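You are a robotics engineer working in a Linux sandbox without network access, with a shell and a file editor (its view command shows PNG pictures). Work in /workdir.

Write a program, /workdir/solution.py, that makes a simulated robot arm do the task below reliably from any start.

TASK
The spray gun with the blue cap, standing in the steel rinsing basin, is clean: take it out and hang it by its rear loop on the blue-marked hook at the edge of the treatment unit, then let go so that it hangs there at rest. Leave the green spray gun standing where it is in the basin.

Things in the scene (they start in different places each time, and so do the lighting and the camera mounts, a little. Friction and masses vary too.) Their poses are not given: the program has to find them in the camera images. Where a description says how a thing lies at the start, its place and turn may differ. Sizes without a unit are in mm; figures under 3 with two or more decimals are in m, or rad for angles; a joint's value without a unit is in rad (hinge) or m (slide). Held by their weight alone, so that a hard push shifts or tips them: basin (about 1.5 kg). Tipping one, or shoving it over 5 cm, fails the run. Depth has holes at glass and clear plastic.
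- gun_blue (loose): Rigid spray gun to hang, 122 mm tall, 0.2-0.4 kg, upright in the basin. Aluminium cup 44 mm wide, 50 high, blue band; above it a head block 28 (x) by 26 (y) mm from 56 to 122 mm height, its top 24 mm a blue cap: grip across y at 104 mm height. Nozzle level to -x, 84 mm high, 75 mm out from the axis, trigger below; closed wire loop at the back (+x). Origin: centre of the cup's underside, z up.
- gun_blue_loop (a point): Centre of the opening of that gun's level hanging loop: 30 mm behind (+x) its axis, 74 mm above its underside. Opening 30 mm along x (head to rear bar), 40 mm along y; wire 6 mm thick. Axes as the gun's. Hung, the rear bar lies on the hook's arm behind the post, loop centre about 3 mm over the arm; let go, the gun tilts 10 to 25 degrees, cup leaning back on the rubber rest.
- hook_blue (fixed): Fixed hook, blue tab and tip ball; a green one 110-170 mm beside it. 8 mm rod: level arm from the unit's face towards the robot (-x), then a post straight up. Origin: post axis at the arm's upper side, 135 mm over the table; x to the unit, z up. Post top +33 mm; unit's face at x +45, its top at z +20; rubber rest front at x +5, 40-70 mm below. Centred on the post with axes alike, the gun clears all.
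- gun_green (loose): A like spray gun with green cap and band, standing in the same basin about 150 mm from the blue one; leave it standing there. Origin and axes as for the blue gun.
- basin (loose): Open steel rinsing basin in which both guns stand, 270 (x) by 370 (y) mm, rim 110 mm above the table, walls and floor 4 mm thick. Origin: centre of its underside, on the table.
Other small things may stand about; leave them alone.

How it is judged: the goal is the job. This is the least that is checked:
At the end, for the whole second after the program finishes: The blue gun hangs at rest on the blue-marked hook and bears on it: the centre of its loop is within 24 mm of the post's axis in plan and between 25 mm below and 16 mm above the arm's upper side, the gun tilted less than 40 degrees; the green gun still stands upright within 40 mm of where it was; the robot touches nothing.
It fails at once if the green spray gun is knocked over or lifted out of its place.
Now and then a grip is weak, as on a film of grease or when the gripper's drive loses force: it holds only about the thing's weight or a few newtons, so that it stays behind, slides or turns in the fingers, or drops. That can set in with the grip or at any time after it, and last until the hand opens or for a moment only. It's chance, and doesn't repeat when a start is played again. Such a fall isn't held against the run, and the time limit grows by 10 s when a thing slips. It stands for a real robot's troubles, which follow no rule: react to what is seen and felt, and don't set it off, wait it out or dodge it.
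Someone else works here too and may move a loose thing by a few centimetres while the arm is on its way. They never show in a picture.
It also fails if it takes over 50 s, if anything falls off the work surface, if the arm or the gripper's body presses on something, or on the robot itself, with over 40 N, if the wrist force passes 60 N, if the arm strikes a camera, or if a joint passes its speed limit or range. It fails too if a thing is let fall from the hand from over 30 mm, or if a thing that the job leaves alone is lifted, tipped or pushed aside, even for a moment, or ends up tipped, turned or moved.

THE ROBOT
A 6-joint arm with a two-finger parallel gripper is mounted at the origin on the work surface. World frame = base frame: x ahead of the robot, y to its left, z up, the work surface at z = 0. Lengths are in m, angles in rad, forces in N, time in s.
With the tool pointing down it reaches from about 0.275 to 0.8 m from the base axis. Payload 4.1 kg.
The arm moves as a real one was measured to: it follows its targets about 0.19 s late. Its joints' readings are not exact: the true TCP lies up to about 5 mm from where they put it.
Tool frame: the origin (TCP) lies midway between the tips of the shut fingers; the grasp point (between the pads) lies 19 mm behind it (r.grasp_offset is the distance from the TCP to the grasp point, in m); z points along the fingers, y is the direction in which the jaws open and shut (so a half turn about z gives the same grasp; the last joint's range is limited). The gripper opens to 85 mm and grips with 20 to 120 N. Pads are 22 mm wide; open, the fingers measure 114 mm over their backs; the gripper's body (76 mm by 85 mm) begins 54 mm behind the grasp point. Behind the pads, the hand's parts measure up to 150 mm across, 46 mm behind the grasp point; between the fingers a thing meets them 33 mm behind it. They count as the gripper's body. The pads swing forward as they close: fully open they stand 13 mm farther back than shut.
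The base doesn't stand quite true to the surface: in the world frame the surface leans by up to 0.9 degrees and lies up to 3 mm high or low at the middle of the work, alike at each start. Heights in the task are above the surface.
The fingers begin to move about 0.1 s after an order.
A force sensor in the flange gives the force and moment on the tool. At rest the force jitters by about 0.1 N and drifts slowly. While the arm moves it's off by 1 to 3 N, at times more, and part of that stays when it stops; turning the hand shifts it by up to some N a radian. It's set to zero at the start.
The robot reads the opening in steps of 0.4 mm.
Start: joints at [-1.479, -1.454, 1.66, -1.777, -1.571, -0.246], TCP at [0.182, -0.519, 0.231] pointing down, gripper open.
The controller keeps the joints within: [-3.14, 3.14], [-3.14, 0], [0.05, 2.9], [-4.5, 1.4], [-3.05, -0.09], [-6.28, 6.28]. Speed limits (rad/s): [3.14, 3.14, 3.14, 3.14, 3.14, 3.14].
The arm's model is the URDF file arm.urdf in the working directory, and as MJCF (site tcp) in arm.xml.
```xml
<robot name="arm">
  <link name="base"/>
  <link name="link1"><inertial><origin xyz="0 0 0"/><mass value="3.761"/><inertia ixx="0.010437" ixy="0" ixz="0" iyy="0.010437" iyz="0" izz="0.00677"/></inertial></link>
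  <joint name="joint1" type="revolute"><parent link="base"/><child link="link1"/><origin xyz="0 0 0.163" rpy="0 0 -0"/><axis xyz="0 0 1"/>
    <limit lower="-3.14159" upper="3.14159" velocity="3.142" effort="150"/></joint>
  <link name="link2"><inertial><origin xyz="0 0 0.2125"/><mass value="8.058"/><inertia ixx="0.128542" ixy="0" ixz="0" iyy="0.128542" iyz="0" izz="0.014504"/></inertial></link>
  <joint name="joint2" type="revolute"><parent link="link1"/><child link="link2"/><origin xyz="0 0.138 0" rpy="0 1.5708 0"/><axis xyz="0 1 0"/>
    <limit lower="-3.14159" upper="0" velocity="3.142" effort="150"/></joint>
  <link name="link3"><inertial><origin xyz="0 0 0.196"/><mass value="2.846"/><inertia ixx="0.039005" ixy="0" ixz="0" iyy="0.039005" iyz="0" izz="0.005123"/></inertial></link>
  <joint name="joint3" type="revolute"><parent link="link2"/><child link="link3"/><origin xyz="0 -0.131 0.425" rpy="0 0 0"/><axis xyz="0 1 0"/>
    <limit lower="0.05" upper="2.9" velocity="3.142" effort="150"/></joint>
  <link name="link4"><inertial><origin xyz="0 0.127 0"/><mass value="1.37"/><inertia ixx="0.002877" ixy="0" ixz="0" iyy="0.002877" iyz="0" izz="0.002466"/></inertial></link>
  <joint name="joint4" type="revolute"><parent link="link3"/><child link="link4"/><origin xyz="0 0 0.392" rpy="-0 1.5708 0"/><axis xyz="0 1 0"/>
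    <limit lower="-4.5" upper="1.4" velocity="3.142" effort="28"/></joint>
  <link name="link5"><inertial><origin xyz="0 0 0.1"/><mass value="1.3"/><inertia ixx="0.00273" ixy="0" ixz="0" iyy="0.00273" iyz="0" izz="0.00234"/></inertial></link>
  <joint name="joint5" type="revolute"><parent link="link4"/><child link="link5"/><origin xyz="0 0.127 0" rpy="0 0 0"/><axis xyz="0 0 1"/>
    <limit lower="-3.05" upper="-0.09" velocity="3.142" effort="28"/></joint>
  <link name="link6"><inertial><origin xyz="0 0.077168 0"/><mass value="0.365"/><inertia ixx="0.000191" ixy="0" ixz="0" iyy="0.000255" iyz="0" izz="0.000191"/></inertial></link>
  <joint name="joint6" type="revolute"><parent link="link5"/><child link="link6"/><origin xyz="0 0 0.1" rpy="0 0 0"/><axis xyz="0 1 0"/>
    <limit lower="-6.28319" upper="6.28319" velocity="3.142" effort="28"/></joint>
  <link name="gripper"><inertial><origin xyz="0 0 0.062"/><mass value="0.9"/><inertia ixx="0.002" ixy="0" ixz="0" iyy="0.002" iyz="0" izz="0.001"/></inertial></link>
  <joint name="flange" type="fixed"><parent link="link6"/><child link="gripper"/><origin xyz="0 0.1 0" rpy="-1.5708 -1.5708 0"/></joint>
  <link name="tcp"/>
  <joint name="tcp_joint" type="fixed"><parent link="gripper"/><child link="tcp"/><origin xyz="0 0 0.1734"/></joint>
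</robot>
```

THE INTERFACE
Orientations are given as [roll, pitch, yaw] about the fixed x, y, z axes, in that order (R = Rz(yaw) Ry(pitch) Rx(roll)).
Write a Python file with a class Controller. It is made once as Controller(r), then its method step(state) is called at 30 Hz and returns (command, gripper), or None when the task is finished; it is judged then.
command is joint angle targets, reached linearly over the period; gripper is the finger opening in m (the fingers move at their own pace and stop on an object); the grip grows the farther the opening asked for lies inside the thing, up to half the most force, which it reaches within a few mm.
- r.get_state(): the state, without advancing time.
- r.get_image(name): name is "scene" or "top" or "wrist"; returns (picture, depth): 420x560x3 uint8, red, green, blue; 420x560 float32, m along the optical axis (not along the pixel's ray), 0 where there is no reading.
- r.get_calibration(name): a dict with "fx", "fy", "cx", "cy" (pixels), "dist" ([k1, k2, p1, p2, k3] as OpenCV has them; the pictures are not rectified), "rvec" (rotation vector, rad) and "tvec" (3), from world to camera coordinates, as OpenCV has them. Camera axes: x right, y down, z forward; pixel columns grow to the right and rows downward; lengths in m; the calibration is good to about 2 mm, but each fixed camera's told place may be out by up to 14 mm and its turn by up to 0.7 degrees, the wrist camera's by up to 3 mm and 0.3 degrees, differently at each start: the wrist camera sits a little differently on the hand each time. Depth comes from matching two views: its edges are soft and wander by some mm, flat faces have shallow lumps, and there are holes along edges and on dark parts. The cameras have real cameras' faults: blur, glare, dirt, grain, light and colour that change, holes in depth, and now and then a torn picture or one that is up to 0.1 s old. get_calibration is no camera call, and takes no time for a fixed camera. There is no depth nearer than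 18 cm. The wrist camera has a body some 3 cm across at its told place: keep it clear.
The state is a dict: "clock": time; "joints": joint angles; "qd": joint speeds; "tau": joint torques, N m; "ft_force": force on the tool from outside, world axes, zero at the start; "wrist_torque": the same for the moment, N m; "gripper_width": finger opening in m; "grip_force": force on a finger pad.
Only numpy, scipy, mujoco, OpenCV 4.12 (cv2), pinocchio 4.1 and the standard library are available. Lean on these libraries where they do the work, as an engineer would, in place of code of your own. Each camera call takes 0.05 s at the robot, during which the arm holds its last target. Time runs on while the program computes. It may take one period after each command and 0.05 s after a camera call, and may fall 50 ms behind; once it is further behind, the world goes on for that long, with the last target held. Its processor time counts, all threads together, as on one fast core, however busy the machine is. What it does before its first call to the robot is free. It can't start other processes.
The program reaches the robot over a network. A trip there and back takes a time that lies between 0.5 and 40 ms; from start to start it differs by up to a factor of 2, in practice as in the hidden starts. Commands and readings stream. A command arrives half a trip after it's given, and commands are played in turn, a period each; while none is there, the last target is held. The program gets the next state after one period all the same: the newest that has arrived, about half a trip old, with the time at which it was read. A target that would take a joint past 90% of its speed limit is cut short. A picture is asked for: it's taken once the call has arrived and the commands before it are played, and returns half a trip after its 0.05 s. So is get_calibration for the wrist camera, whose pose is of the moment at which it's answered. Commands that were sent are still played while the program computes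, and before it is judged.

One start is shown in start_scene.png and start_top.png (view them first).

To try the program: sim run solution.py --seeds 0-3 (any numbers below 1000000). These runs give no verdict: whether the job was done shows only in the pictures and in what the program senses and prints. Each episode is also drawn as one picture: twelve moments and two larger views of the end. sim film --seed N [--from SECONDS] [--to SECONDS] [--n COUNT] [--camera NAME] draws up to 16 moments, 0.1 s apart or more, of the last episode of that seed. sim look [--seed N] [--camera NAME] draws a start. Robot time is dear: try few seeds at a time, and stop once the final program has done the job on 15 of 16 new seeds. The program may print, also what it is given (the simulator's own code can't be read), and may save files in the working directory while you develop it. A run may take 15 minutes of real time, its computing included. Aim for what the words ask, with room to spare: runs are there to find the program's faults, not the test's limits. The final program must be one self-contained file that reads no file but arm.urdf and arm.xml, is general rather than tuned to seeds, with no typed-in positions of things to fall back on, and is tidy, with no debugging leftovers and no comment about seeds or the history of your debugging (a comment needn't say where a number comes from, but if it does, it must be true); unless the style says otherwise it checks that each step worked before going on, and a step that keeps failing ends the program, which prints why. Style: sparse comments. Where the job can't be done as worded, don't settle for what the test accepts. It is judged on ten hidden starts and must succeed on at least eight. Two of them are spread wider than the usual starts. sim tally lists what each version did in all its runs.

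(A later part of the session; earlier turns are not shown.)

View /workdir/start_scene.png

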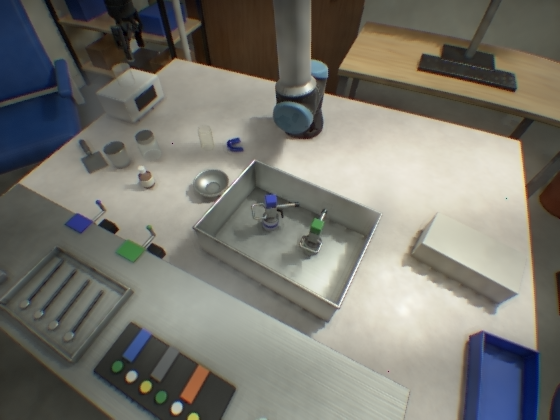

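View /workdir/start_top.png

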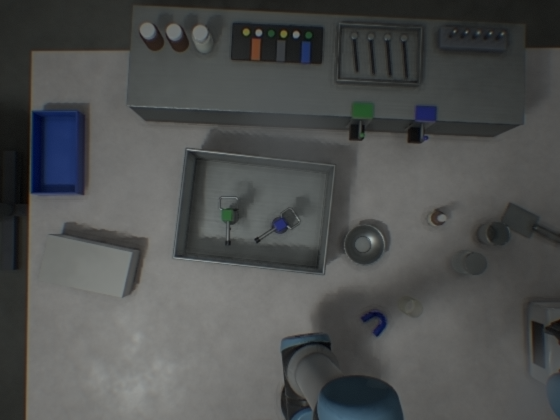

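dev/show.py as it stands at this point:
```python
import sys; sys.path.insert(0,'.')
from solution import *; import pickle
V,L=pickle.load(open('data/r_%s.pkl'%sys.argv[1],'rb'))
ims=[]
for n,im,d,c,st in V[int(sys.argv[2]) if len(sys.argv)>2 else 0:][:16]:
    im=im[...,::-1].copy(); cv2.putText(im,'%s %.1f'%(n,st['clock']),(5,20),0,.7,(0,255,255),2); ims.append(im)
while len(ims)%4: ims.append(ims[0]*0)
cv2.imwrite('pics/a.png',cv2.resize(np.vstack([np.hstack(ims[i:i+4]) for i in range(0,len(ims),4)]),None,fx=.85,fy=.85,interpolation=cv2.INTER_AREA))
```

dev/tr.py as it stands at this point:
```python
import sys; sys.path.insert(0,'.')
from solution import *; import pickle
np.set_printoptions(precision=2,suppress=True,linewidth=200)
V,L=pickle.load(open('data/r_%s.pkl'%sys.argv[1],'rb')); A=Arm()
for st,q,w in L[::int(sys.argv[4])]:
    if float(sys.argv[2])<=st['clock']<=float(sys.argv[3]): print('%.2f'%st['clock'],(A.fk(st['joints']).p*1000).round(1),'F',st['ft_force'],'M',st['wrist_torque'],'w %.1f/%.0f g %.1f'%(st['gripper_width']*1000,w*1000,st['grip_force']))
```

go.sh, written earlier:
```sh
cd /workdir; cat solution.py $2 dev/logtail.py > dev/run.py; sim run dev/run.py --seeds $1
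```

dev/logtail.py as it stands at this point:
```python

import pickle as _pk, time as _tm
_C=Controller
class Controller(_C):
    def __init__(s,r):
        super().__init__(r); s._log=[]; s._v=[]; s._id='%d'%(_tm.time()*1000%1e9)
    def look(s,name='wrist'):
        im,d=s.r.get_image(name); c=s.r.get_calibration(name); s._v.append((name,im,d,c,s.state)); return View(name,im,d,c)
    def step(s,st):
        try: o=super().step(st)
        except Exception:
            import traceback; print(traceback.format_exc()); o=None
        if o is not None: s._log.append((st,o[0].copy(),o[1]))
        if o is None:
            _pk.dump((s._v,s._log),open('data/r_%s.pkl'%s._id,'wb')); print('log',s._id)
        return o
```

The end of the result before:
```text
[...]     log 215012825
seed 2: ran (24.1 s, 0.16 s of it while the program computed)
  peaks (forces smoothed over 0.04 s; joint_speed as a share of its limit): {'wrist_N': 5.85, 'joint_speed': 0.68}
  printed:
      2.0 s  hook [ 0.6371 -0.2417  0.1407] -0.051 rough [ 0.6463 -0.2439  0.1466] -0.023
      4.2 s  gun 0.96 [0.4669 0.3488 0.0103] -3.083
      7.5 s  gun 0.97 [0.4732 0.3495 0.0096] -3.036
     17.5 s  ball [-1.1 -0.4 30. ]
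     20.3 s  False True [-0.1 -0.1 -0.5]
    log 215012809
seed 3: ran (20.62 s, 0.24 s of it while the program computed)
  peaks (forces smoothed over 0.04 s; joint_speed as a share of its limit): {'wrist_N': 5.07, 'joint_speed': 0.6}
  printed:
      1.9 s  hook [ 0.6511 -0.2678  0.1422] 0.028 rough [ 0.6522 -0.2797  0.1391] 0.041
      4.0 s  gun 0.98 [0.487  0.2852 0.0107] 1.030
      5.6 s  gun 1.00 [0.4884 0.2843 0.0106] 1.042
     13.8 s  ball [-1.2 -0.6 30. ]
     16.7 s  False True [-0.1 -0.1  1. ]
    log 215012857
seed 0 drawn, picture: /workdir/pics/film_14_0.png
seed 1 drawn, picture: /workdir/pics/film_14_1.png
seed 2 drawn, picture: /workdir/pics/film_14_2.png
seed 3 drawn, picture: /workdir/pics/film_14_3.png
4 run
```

```bash
cd /workdir; sed -i "s/s._id='%d'%(_tm.time()\*1000%1e9)/s._id='%d'%np.random.default_rng().integers(1e5,1e6)/" dev/logtail.py; python dev/show.py 215012857 1; python dev/tr.py 215012857 6.5 20 3
```

View /workdir/pics/a.png

View /workdir/pics/film_14_3.png

```text
6.52 [488.5 284.3 134.4] F [-3.36 -1.43 -0.08] M [0.   0.05 0.01] w 51.9/52 g 0.0
6.62 [488.5 284.3 127.2] F [-2.2  -0.85  0.84] M [-0.    0.03  0.01] w 51.9/52 g 0.0
6.72 [488.5 284.3 118.5] F [-2.85 -0.99 -0.51] M [ 0.    0.05 -0.  ] w 51.9/52 g 0.0
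6.82 [488.5 284.3 110.1] F [-3.24 -1.82 -0.67] M [-0.01  0.04  0.02] w 51.9/52 g 0.0
6.92 [488.4 284.3 103.2] F [-2.61 -1.43 -0.83] M [0.01 0.04 0.02] w 51.9/52 g 0.0
7.02 [488.4 284.3  99. ] F [-2.95 -2.15 -0.25] M [-0.    0.04  0.01] w 51.9/52 g 0.0
7.12 [488.4 284.3  97. ] F [-2.78 -2.18 -0.63] M [-0.02  0.04  0.  ] w 51.9/52 g 0.0
7.22 [488.4 284.3  96.3] F [-2.55 -2.11 -0.68] M [-0.01  0.04  0.02] w 51.9/52 g 0.0
7.32 [488.4 284.3  96.1] F [-2.9  -1.98 -0.58] M [-0.02  0.04  0.01] w 51.9/52 g 0.0
7.52 [488.4 284.3  95.9] F [-2.86 -2.09 -0.62] M [-0.01  0.03  0.  ] w 51.9/0 g 0.0
7.62 [488.4 284.3  95.9] F [-2.86 -2.12 -0.45] M [-0.    0.04  0.  ] w 51.5/0 g 0.0
7.72 [488.4 284.3  95.9] F [-3.04 -2.22 -0.62] M [0.   0.03 0.  ] w 37.6/0 g 0.0
7.82 [488.5 284.3  96.1] F [-2.36 -2.21 -1.75] M [ 0.06 -0.11 -0.  ] w 25.2/0 g 58.9
7.92 [488.5 284.4  96. ] F [-2.75 -1.85  0.59] M [ 0.09 -0.02  0.  ] w 25.2/0 g 59.6
8.02 [488.5 284.4  96. ] F [-2.7  -1.77  0.69] M [ 0.1  -0.    0.01] w 25.2/0 g 59.6
8.12 [488.5 284.4  96. ] F [-2.63 -2.    0.59] M [0.09 0.   0.  ] w 25.2/0 g 59.6
8.32 [488.5 284.4  96. ] F [-2.8  -1.96  0.52] M [ 0.08  0.   -0.01] w 25.2/0 g 59.6
8.42 [488.4 284.3  96.1] F [-2.41 -2.24 -3.47] M [ 0.02 -0.08  0.01] w 25.2/0 g 59.2
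8.52 [488.1 284.2  98.7] F [-2.29 -1.54 -5.58] M [-0.01  0.05  0.02] w 25.2/0 g 59.0
8.62 [488.3 284.3 104.8] F [-2.86 -1.14 -4.27] M [0.01 0.01 0.01] w 25.2/0 g 59.0
8.72 [488.3 284.3 108.4] F [-3.22 -1.08 -4.3 ] M [0.02 0.03 0.01] w 25.2/0 g 59.0
8.82 [488.3 284.3 109.8] F [-2.9  -1.03 -4.72] M [0.01 0.03 0.02] w 25.2/0 g 59.0
8.92 [488.3 284.2 110.3] F [-3.13 -0.95 -4.66] M [0.02 0.04 0.01] w 25.2/0 g 59.0
9.02 [488.2 284.2 110.5] F [-2.84 -0.99 -4.75] M [0.02 0.03 0.02] w 25.2/0 g 59.0
9.22 [488.2 284.2 110.6] F [-3.13 -0.8  -4.8 ] M [0.02 0.02 0.02] w 25.2/0 g 59.0
9.32 [488.2 284.2 111.2] F [-3.18 -1.02 -5.41] M [0.03 0.02 0.01] w 25.2/0 g 59.0
9.42 [488.  284.2 115.7] F [-3.34 -1.4  -5.83] M [-0.01  0.02  0.01] w 25.2/0 g 59.0
9.52 [488.1 284.2 128.1] F [-2.68 -1.96 -5.43] M [0.01 0.02 0.02] w 25.2/0 g 59.0
9.62 [488.6 284.3 149. ] F [-3.16 -1.96 -4.87] M [0.   0.02 0.01] w 25.2/0 g 59.0
9.72 [489.  284.5 175.2] F [-2.49 -2.08 -4.57] M [0.   0.02 0.01] w 25.2/0 g 59.0
9.82 [489.3 284.6 201.2] F [-2.33 -1.27 -3.54] M [0.02 0.02 0.01] w 25.2/0 g 59.0
9.92 [489.1 284.5 221.4] F [-2.93 -1.31 -2.81] M [-0.    0.03  0.02] w 25.2/0 g 59.0
10.02 [488.8 284.4 233. ] F [-2.73 -0.65 -3.59] M [0.02 0.02 0.01] w 25.2/0 g 59.0
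10.12 [488.5 284.3 237.8] F [-3.07 -1.23 -4.48] M [0.01 0.03 0.01] w 25.2/0 g 59.0
10.22 [488.4 284.3 239.6] F [-2.8  -1.89 -4.53] M [0.01 0.04 0.01] w 25.2/0 g 59.0
10.32 [488.3 284.3 240.2] F [-2.94 -2.07 -4.82] M [-0.01  0.03  0.02] w 25.2/0 g 59.0
10.42 [488.3 284.3 240.5] F [-3.27 -2.01 -4.89] M [-0.    0.03  0.  ] w 25.2/0 g 59.0
10.62 [488.3 284.3 240.6] F [-3.49 -1.93 -4.87] M [0.01 0.03 0.02] w 25.2/0 g 59.0
10.72 [488.3 283.9 240.6] F [-2.92 -1.59 -5.24] M [0.06 0.04 0.  ] w 25.2/0 g 59.0
10.82 [488.8 281.2 240.6] F [-3.33 -0.06 -4.04] M [0.18 0.05 0.  ] w 25.2/0 g 59.0
10.92 [490.3 272.8 240.6] F [-3.67 -0.3  -3.96] M [0.25 0.07 0.02] w 25.2/0 g 59.1
11.02 [493.4 255.8 240.6] F [-2.8   0.37 -4.09] M [0.3  0.08 0.01] w 25.2/0 g 59.1
11.12 [498.5 228.5 240.7] F [-2.64  1.43 -4.93] M [0.31 0.08 0.01] w 25.2/0 g 59.1
11.22 [505.6 190.8 240.7] F [-3.51  0.26 -2.55] M [0.27 0.07 0.  ] w 25.2/0 g 59.1
11.32 [514.5 143.8 240.7] F [-4.44  0.81 -4.97] M [0.23 0.06 0.01] w 25.2/0 g 59.0
11.42 [524.6  89.6 240.8] F [-2.15  0.45 -4.16] M [0.16 0.04 0.  ] w 25.2/0 g 59.0
11.52 [535.2  31.1 240.7] F [-2.86  0.54 -4.45] M [0.06 0.   0.01] w 25.2/0 g 59.0
11.62 [545.7 -28.8 240.9] F [-1.56 -0.44 -4.58] M [-0.03 -0.02  0.  ] w 25.2/0 g 59.0
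11.72 [555.4 -86.7 241. ] F [-2.87  0.23 -4.89] M [-0.12 -0.02 -0.01] w 25.2/0 g 59.0
11.82 [ 563.8 -139.6  241.1] F [-2.8  -1.4  -5.93] M [-0.2  -0.03 -0.  ] w 25.2/0 g 59.0
11.92 [ 570.6 -184.6  241. ] F [-0.86 -1.14 -3.3 ] M [-0.25 -0.04  0.01] w 25.2/0 g 59.0
12.02 [ 575.7 -219.9  240.8] F [-1.59 -1.94 -4.61] M [-0.28 -0.03  0.01] w 25.2/0 g 59.0
12.12 [ 579.  -244.4  240.6] F [-1.46 -1.03 -3.4 ] M [-0.27 -0.03  0.  ] w 25.2/0 g 59.0
12.22 [ 581.  -258.8  240.5] F [-2.94 -1.43 -3.91] M [-0.2  -0.01  0.  ] w 25.2/0 g 59.0
12.32 [ 581.9 -265.6  240.5] F [-2.2 -0.5 -4.6] M [-0.11 -0.   -0.01] w 25.2/0 g 59.0
12.42 [ 582.3 -268.2  240.5] F [-2.   -0.32 -3.9 ] M [-0.03 -0.   -0.01] w 25.2/0 g 59.0
12.52 [ 582.4 -269.1  240.5] F [-2.41  0.11 -4.43] M [ 0.    0.01 -0.  ] w 25.2/0 g 59.0
12.62 [ 582.5 -269.5  240.5] F [-2.03  0.51 -4.57] M [0.01 0.01 0.01] w 25.2/0 g 59.0
12.82 [ 582.5 -269.6  240.5] F [-2.29  0.49 -4.65] M [ 0.02  0.02 -0.01] w 25.2/0 g 59.0
12.92 [ 582.5 -269.6  240.5] F [-2.15  0.55 -4.49] M [ 0.02  0.03 -0.01] w 25.2/0 g 59.0
13.02 [ 583.6 -269.6  239.5] F [-2.59  0.44 -3.81] M [ 0.01  0.09 -0.01] w 25.2/0 g 59.0
13.12 [ 587.8 -269.6  234.9] F [-3.3  -0.77 -3.04] M [-0.01  0.14 -0.01] w 25.2/0 g 59.0
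13.22 [ 595.7 -269.4  226. ] F [-2.75 -0.52 -3.56] M [ 0.    0.05 -0.02] w 25.2/0 g 59.0
13.32 [ 604.9 -269.1  215.5] F [-2.63 -0.93 -3.67] M [ 0.01 -0.06 -0.  ] w 25.2/0 g 59.0
13.42 [ 611.8 -268.8  207.3] F [-2.06 -0.56 -4.38] M [ 0.02 -0.1  -0.01] w 25.2/0 g 59.0
13.52 [ 615.2 -268.7  203.3] F [-1.77  0.06 -4.51] M [ 0.02 -0.06 -0.02] w 25.2/0 g 59.0
13.62 [ 616.6 -268.7  201.8] F [-1.79 -0.07 -4.81] M [ 0.02 -0.03 -0.  ] w 25.2/0 g 59.0
13.72 [ 617.2 -268.7  201.3] F [-1.92  0.09 -4.27] M [ 0.03 -0.01 -0.01] w 25.2/0 g 59.0
13.82 [ 617.4 -268.7  201.2] F [-1.98 -0.05 -3.74] M [ 0.01  0.01 -0.01] w 25.2/0 g 59.0
14.02 [ 617.4 -268.7  201.1] F [-2.02  0.23 -3.88] M [ 0.02 -0.   -0.01] w 25.2/0 g 59.0
14.12 [ 617.5 -268.7  201.1] F [-2.08  0.45 -3.84] M [ 0.03  0.01 -0.  ] w 25.2/0 g 59.0
14.22 [ 617.5 -268.7  200.8] F [-2.18  0.48 -3.6 ] M [ 0.01 -0.   -0.01] w 25.2/0 g 59.0
14.32 [ 617.5 -268.7  199.9] F [-2.13  0.05 -3.85] M [ 0.02  0.01 -0.01] w 25.2/0 g 59.0
14.42 [ 617.5 -268.7  197.8] F [-1.74 -0.68 -3.7 ] M [ 0.01 -0.   -0.02] w 25.2/0 g 59.0
14.52 [ 617.5 -268.7  194.4] F [-2.69  0.47 -3.69] M [ 0.01  0.01 -0.  ] w 25.2/0 g 59.0
14.62 [ 617.5 -268.7  189.9] F [-2.39 -0.6  -4.17] M [ 0.01  0.   -0.02] w 25.2/0 g 59.0
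14.72 [ 617.5 -268.7  184.6] F [-3.1   0.18 -3.56] M [0.02 0.01 0.  ] w 25.2/0 g 59.0
14.82 [ 617.5 -268.7  179. ] F [-2.23 -0.8  -3.83] M [ 0.01  0.01 -0.01] w 25.2/0 g 59.0
14.92 [ 617.5 -268.7  173.6] F [-2.53 -0.7  -4.5 ] M [ 0.02 -0.01 -0.  ] w 25.2/0 g 59.0
15.02 [ 617.4 -268.6  169.1] F [-2.9  -0.82 -4.46] M [ 0.02  0.   -0.01] w 25.2/0 g 59.0
15.12 [ 617.4 -268.6  165.7] F [-1.56 -0.76 -4.03] M [ 0.02  0.02 -0.01] w 25.2/0 g 59.0
15.22 [ 617.4 -268.6  163.6] F [-1.99 -0.5  -3.47] M [ 0.01  0.01 -0.  ] w 25.2/0 g 59.0
15.32 [ 617.4 -268.6  162.7] F [-2.16  0.02 -3.62] M [ 0.02  0.   -0.  ] w 25.2/0 g 59.0
15.42 [ 617.4 -268.6  162.3] F [-1.74 -0.23 -3.53] M [ 0.02 -0.01 -0.01] w 25.2/0 g 59.0
15.52 [ 617.4 -268.6  162.1] F [-1.62 -0.37 -3.69] M [ 0.02 -0.01 -0.  ] w 25.2/0 g 59.0
15.62 [ 617.4 -268.6  162.1] F [-1.73 -0.36 -3.53] M [ 0.01 -0.01 -0.02] w 25.2/0 g 59.0
15.72 [ 617.4 -268.6  162.1] F [-1.61 -0.52 -3.75] M [0.   0.   0.01] w 25.2/0 g 59.0
15.82 [ 617.4 -268.6  162.1] F [-1.7  -0.31 -3.75] M [ 0.01  0.   -0.  ] w 25.2/0 g 59.0
15.92 [ 617.4 -268.6  162. ] F [-1.58 -0.41 -3.71] M [ 0.02 -0.02 -0.01] w 25.2/0 g 59.0
16.02 [ 617.4 -268.6  161.9] F [-1.75 -0.61 -3.67] M [ 0.01 -0.01 -0.  ] w 25.2/0 g 59.0
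16.12 [ 617.4 -268.6  161.6] F [-1.97 -0.49 -3.72] M [-0.01 -0.   -0.  ] w 25.2/0 g 59.0
16.22 [ 617.4 -268.6  161. ] F [-1.91 -0.52 -3.27] M [ 0.01 -0.   -0.01] w 25.2/0 g 59.0
16.32 [ 617.4 -268.6  160.2] F [-1.9  -0.46 -3.3 ] M [ 0.  0. -0.] w 25.2/0 g 59.0
16.42 [ 617.4 -268.6  159.1] F [-2.61 -0.64 -3.1 ] M [0.01 0.01 0.  ] w 25.2/0 g 59.0
16.52 [ 617.4 -268.6  157.8] F [-2.46 -0.33 -3.61] M [ 0.01  0.02 -0.02] w 25.2/0 g 59.0
16.62 [ 617.4 -268.6  156.4] F [-2.41  0.08 -3.88] M [ 0.01 -0.   -0.01] w 25.2/0 g 59.0
16.72 [ 617.5 -268.7  155.2] F [-3.73 -0.19  2.39] M [0.11 0.11 0.02] w 25.2/0 g 59.7
16.82 [ 617.7 -268.8  155. ] F [-2.96 -0.78  2.44] M [-0.05 -0.31 -0.01] w 25.2/0 g 60.1
16.92 [ 617.7 -268.8  155.3] F [-2.38 -0.25 -0.19] M [-0.06 -0.38 -0.01] w 25.2/0 g 59.8
17.02 [ 617.6 -268.7  155.4] F [-2.16 -0.14 -0.81] M [-0.04 -0.3  -0.01] w 25.2/0 g 59.7
17.22 [ 617.5 -268.7  155.4] F [-2.01 -0.07 -1.12] M [-0.04 -0.27 -0.01] w 25.2/60 g 59.7
17.32 [ 617.5 -268.6  155.4] F [-1.64  0.09 -1.95] M [ 0.01 -0.2  -0.  ] w 25.9/60 g 18.7
17.42 [ 617.4 -268.6  155.4] F [-2.72  0.15 -0.29] M [ 0.01  0.03 -0.01] w 39.9/60 g 0.0
17.52 [ 617.4 -268.6  155.5] F [-2.75  0.26 -0.51] M [0.02 0.03 0.  ] w 54.9/60 g 0.0
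17.62 [ 617.4 -268.6  155.5] F [-2.77  0.17 -0.45] M [ 0.02  0.02 -0.  ] w 60.2/60 g 0.0
17.72 [ 617.4 -268.6  155.5] F [-3.04  0.26 -0.47] M [ 0.01  0.03 -0.01] w 60.2/60 g 0.0
17.82 [ 617.4 -268.6  155.5] F [-2.78  0.29 -0.39] M [ 0.01  0.03 -0.  ] w 60.2/60 g 0.0
17.92 [ 617.4 -268.6  155.5] F [-2.65  0.33 -0.45] M [ 0.02  0.04 -0.01] w 60.2/60 g 0.0
18.12 [ 617.4 -268.6  155.5] F [-2.93  0.11 -0.38] M [0.01 0.03 0.  ] w 60.2/60 g 0.0
18.22 [ 617.4 -268.6  155.5] F [-2.39 -0.07 -0.49] M [0.02 0.03 0.01] w 60.2/60 g 0.0
18.32 [ 617.3 -268.6  158.3] F [-1.3   0.22 -1.39] M [ 0.02  0.01 -0.01] w 60.2/60 g 0.0
18.42 [ 617.3 -268.6  170.5] F [-2.94 -0.33 -3.  ] M [ 0.    0.03 -0.02] w 60.2/60 g 0.0
18.52 [ 617.8 -268.9  193.1] F [-0.56 -0.71 -0.84] M [ 0.02  0.03 -0.01] w 60.2/60 g 0.0
18.62 [ 618.2 -269.2  217.9] F [-0.63  0.62 -0.6 ] M [ 0.01  0.01 -0.  ] w 60.2/60 g 0.0
18.72 [ 618.2 -269.1  234.8] F [-2.42  0.1   0.09] M [ 0.01  0.04 -0.01] w 60.2/60 g 0.0
18.82 [ 617.9 -268.9  242.2] F [-1.4   0.1  -0.93] M [ 0.02  0.04 -0.01] w 60.2/60 g 0.0
18.92 [ 617.7 -268.8  245. ] F [-1.87 -0.12 -0.55] M [ 0.01  0.03 -0.  ] w 60.2/60 g 0.0
19.02 [ 617.6 -268.8  245.9] F [-2.12 -0.07 -1.29] M [-0.    0.03 -0.01] w 60.2/60 g 0.0
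```

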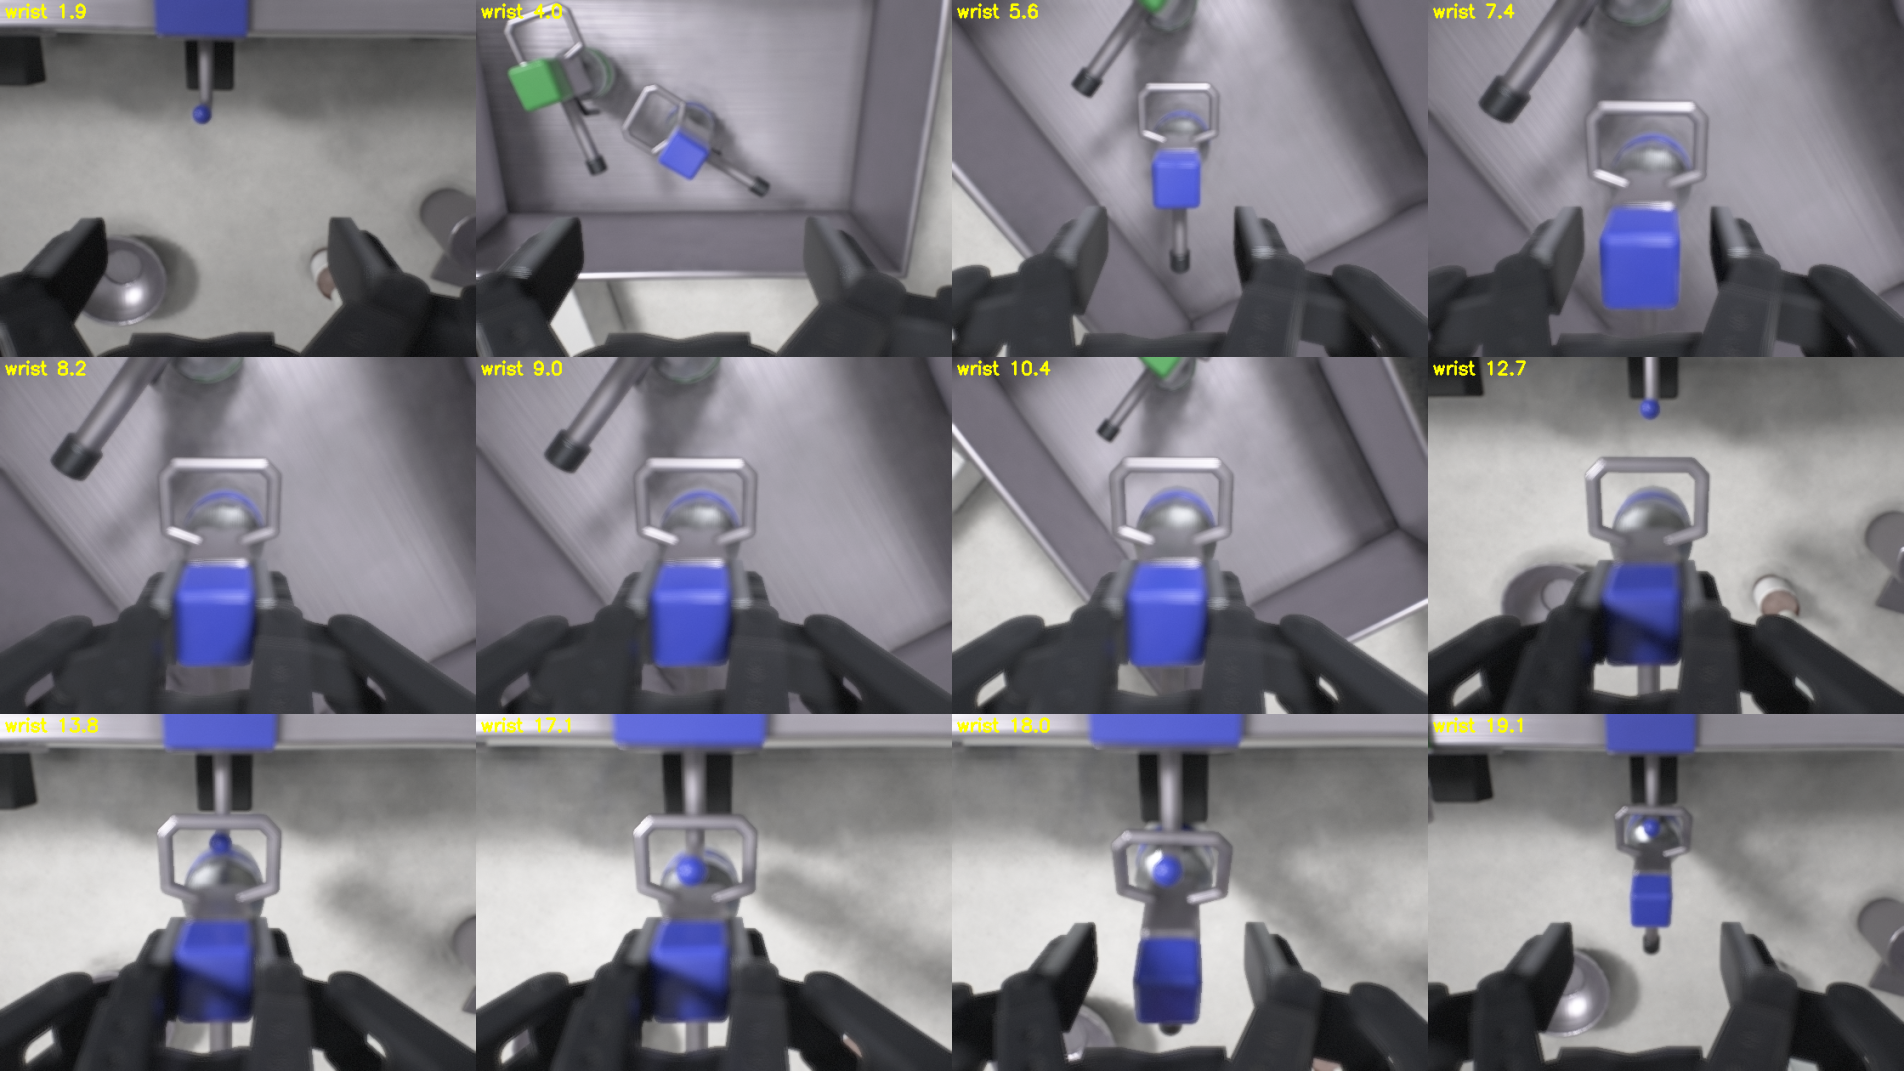

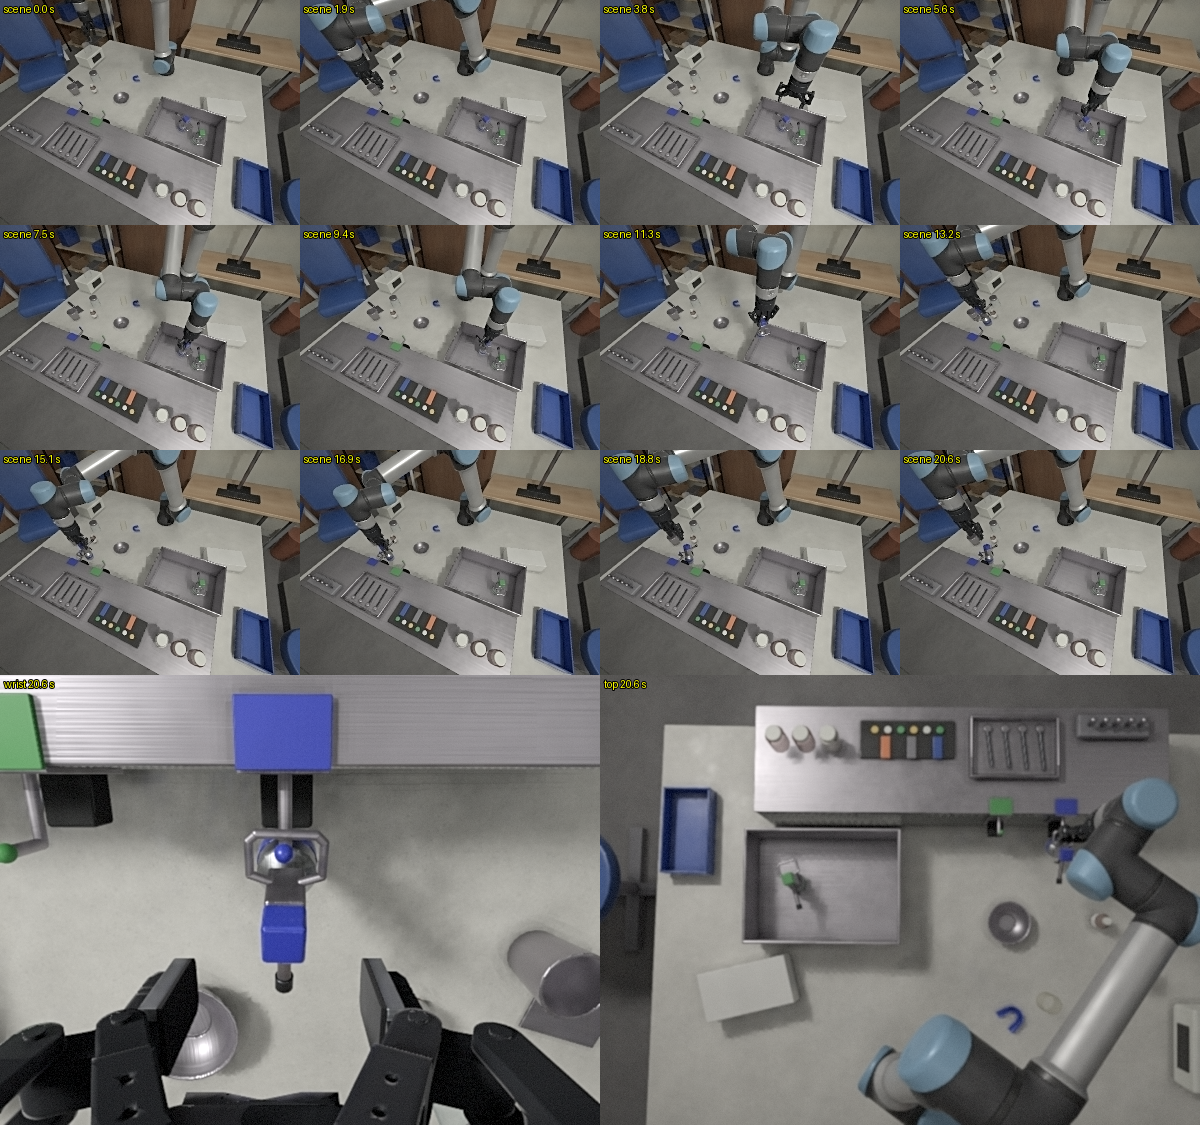

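```bash
cd /workdir; sh dev/go.sh 4-13 | grep -v -e drawn -e printed
```

```text
seed 4: ran (24.16 s, 0.17 s of it while the program computed)
  peaks (forces smoothed over 0.04 s; joint_speed as a share of its limit): {'wrist_N': 8.76, 'joint_speed': 0.68}
      3.2 s  hook [ 0.642  -0.1961  0.138 ] -0.030 rough [ 0.6324 -0.1922  0.1227] -0.051
      5.0 s  gun 0.96 [0.5011 0.2675 0.0074] -2.686
      8.0 s  gun 0.98 [0.5029 0.2677 0.0069] -2.660
     17.6 s  ball [-0.9 -0.3 30. ]
     20.3 s  False True [-0.  -0.  -0.8]
    log 466868
seed 5: ran (20.92 s, 0.21 s of it while the program computed)
  peaks (forces smoothed over 0.04 s; joint_speed as a share of its limit): {'wrist_N': 5.3, 'joint_speed': 0.43}
      3.4 s  hook [ 0.6673 -0.084   0.1403] -0.032 rough [ 0.6609 -0.0845  0.1301] -0.059
      5.1 s  gun 0.96 [0.4655 0.237  0.0079] -0.251
      6.2 s  gun 0.99 [0.4654 0.237  0.0075] -0.253
     14.2 s  ball [-1.  -0.5 30. ]
     17.0 s  False True [-0.2 -0.1  0.5]
    log 673544
seed 6: ran (20.56 s, 0.16 s of it while the program computed)
  peaks (forces smoothed over 0.04 s; joint_speed as a share of its limit): {'wrist_N': 6.51, 'joint_speed': 0.64}
      2.2 s  hook [ 0.6609 -0.1007  0.1433] -0.004 rough [ 0.6589 -0.1025  0.1399] -0.028
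      4.0 s  gun 0.99 [0.4198 0.2945 0.0104] 1.390
      5.8 s  gun 0.99 [0.4225 0.2947 0.0105] 1.395
     13.9 s  ball [-0.5 -0.4 30. ]
     16.7 s  False True [-0.1 -0.   0.9]
    log 312282
seed 7: ran (19.83 s, 0.16 s of it while the program computed)
  peaks (forces smoothed over 0.04 s; joint_speed as a share of its limit): {'wrist_N': 4.63, 'joint_speed': 0.65}
      2.1 s  hook [ 0.656  -0.1874  0.1412] -0.028 rough [ 0.6571 -0.1902  0.1376] -0.026
      4.0 s  gun 0.98 [0.5695 0.3084 0.0114] -0.975
      5.5 s  gun 0.98 [0.5712 0.3096 0.0112] -0.956
     13.8 s  ball [-0.6 -0.2 30. ]
     16.0 s  False True [ 0.1  0.  -5.7]
    log 992234
seed 8: ran (19.99 s, 0.24 s of it while the program computed)
  peaks (forces smoothed over 0.04 s; joint_speed as a share of its limit): {'wrist_N': 6.79, 'joint_speed': 0.44}
      2.3 s  hook [ 0.6684 -0.0745  0.1423] 0.021 rough [ 0.6664 -0.0864  0.1451] 0.009
      3.9 s  gun 0.98 [0.4127 0.2471 0.0084] 0.580
      5.2 s  gun 0.98 [0.4137 0.246  0.0084] 0.566
     13.2 s  ball [-0.4  0.1 30. ]
     16.0 s  False True [-0.1 -0.   1.3]
    log 679104
seed 9: ran (19.77 s, 0.2 s of it while the program computed)
  peaks (forces smoothed over 0.04 s; joint_speed as a share of its limit): {'wrist_N': 5.94, 'joint_speed': 0.42}
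      2.3 s  hook [ 0.6559 -0.0917  0.1421] 0.056 rough [ 0.6673 -0.0867  0.1403] 0.049
      4.0 s  gun 0.97 [0.4552 0.2412 0.0082] 0.067
      5.1 s  gun 1.00 [0.4551 0.241  0.0084] 0.069
     13.0 s  ball [-1.2 -0.4 30. ]
     15.9 s  False True [-0.1 -0.1  1.9]
    log 426839
seed 10: ran (22.87 s, 0.27 s of it while the program computed)
  peaks (forces smoothed over 0.04 s; joint_speed as a share of its limit): {'wrist_N': 6.22, 'joint_speed': 0.67}
      2.3 s  hook [ 0.6626 -0.0533  0.1398] -0.009 rough [ 0.6633 -0.0538  0.1309] -0.018
      3.9 s  gun 0.96 [0.4221 0.21   0.0061] -2.489
      6.8 s  gun 0.99 [0.428  0.209  0.0058] -2.474
     16.1 s  ball [-0.5 -0.3 30. ]
     18.8 s  False True [-0.1 -0.  -0.6]
    log 806837
seed 11: ran (21.28 s, 0.17 s of it while the program computed)
  peaks (forces smoothed over 0.04 s; joint_speed as a share of its limit): {'wrist_N': 8.09, 'joint_speed': 0.63}
      3.3 s  hook [ 0.6401 -0.0742  0.1389] -0.063 rough [ 0.6292 -0.0788  0.138 ] -0.003
      5.0 s  gun 0.97 [0.4438 0.2821 0.006 ] -0.990
      6.5 s  gun 0.99 [0.4452 0.2854 0.0064] -0.976
     14.6 s  ball [-0.8  0.3 30. ]
     17.4 s  False True [-0.1 -0.   0.2]
    log 191251
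seed 12: ran (23.67 s, 0.17 s of it while the program computed)
  peaks (forces smoothed over 0.04 s; joint_speed as a share of its limit): {'wrist_N': 6.83, 'joint_speed': 0.68}
      2.3 s  hook [ 0.662  -0.0823  0.1428] -0.041 rough [ 0.6593 -0.0747  0.1289] -0.062
      4.0 s  gun 0.96 [0.5087 0.2889 0.0111] -2.887
      7.2 s  gun 0.99 [0.5094 0.2882 0.0112] -2.858
     17.0 s  ball [-0.8 -0.5 30. ]
     19.7 s  False True [-0.1 -0.  -0.7]
    log 828308
seed 13: ran (20.65 s, 0.15 s of it while the program computed)
  peaks (forces smoothed over 0.04 s; joint_speed as a share of its limit): {'wrist_N': 6.15, 'joint_speed': 0.41}
      2.1 s  hook [ 0.6664 -0.179   0.1415] -0.027 rough [ 0.6815 -0.167   0.1399] -0.064
      4.3 s  gun 0.98 [0.3891 0.3705 0.0078] 0.320
      5.5 s  gun 0.99 [0.3901 0.3703 0.0084] 0.325
     13.9 s  ball [-1.2 -0.2 30. ]
     16.8 s  False True [-0.1 -0.1  1.2]
    log 600682
10 run
```

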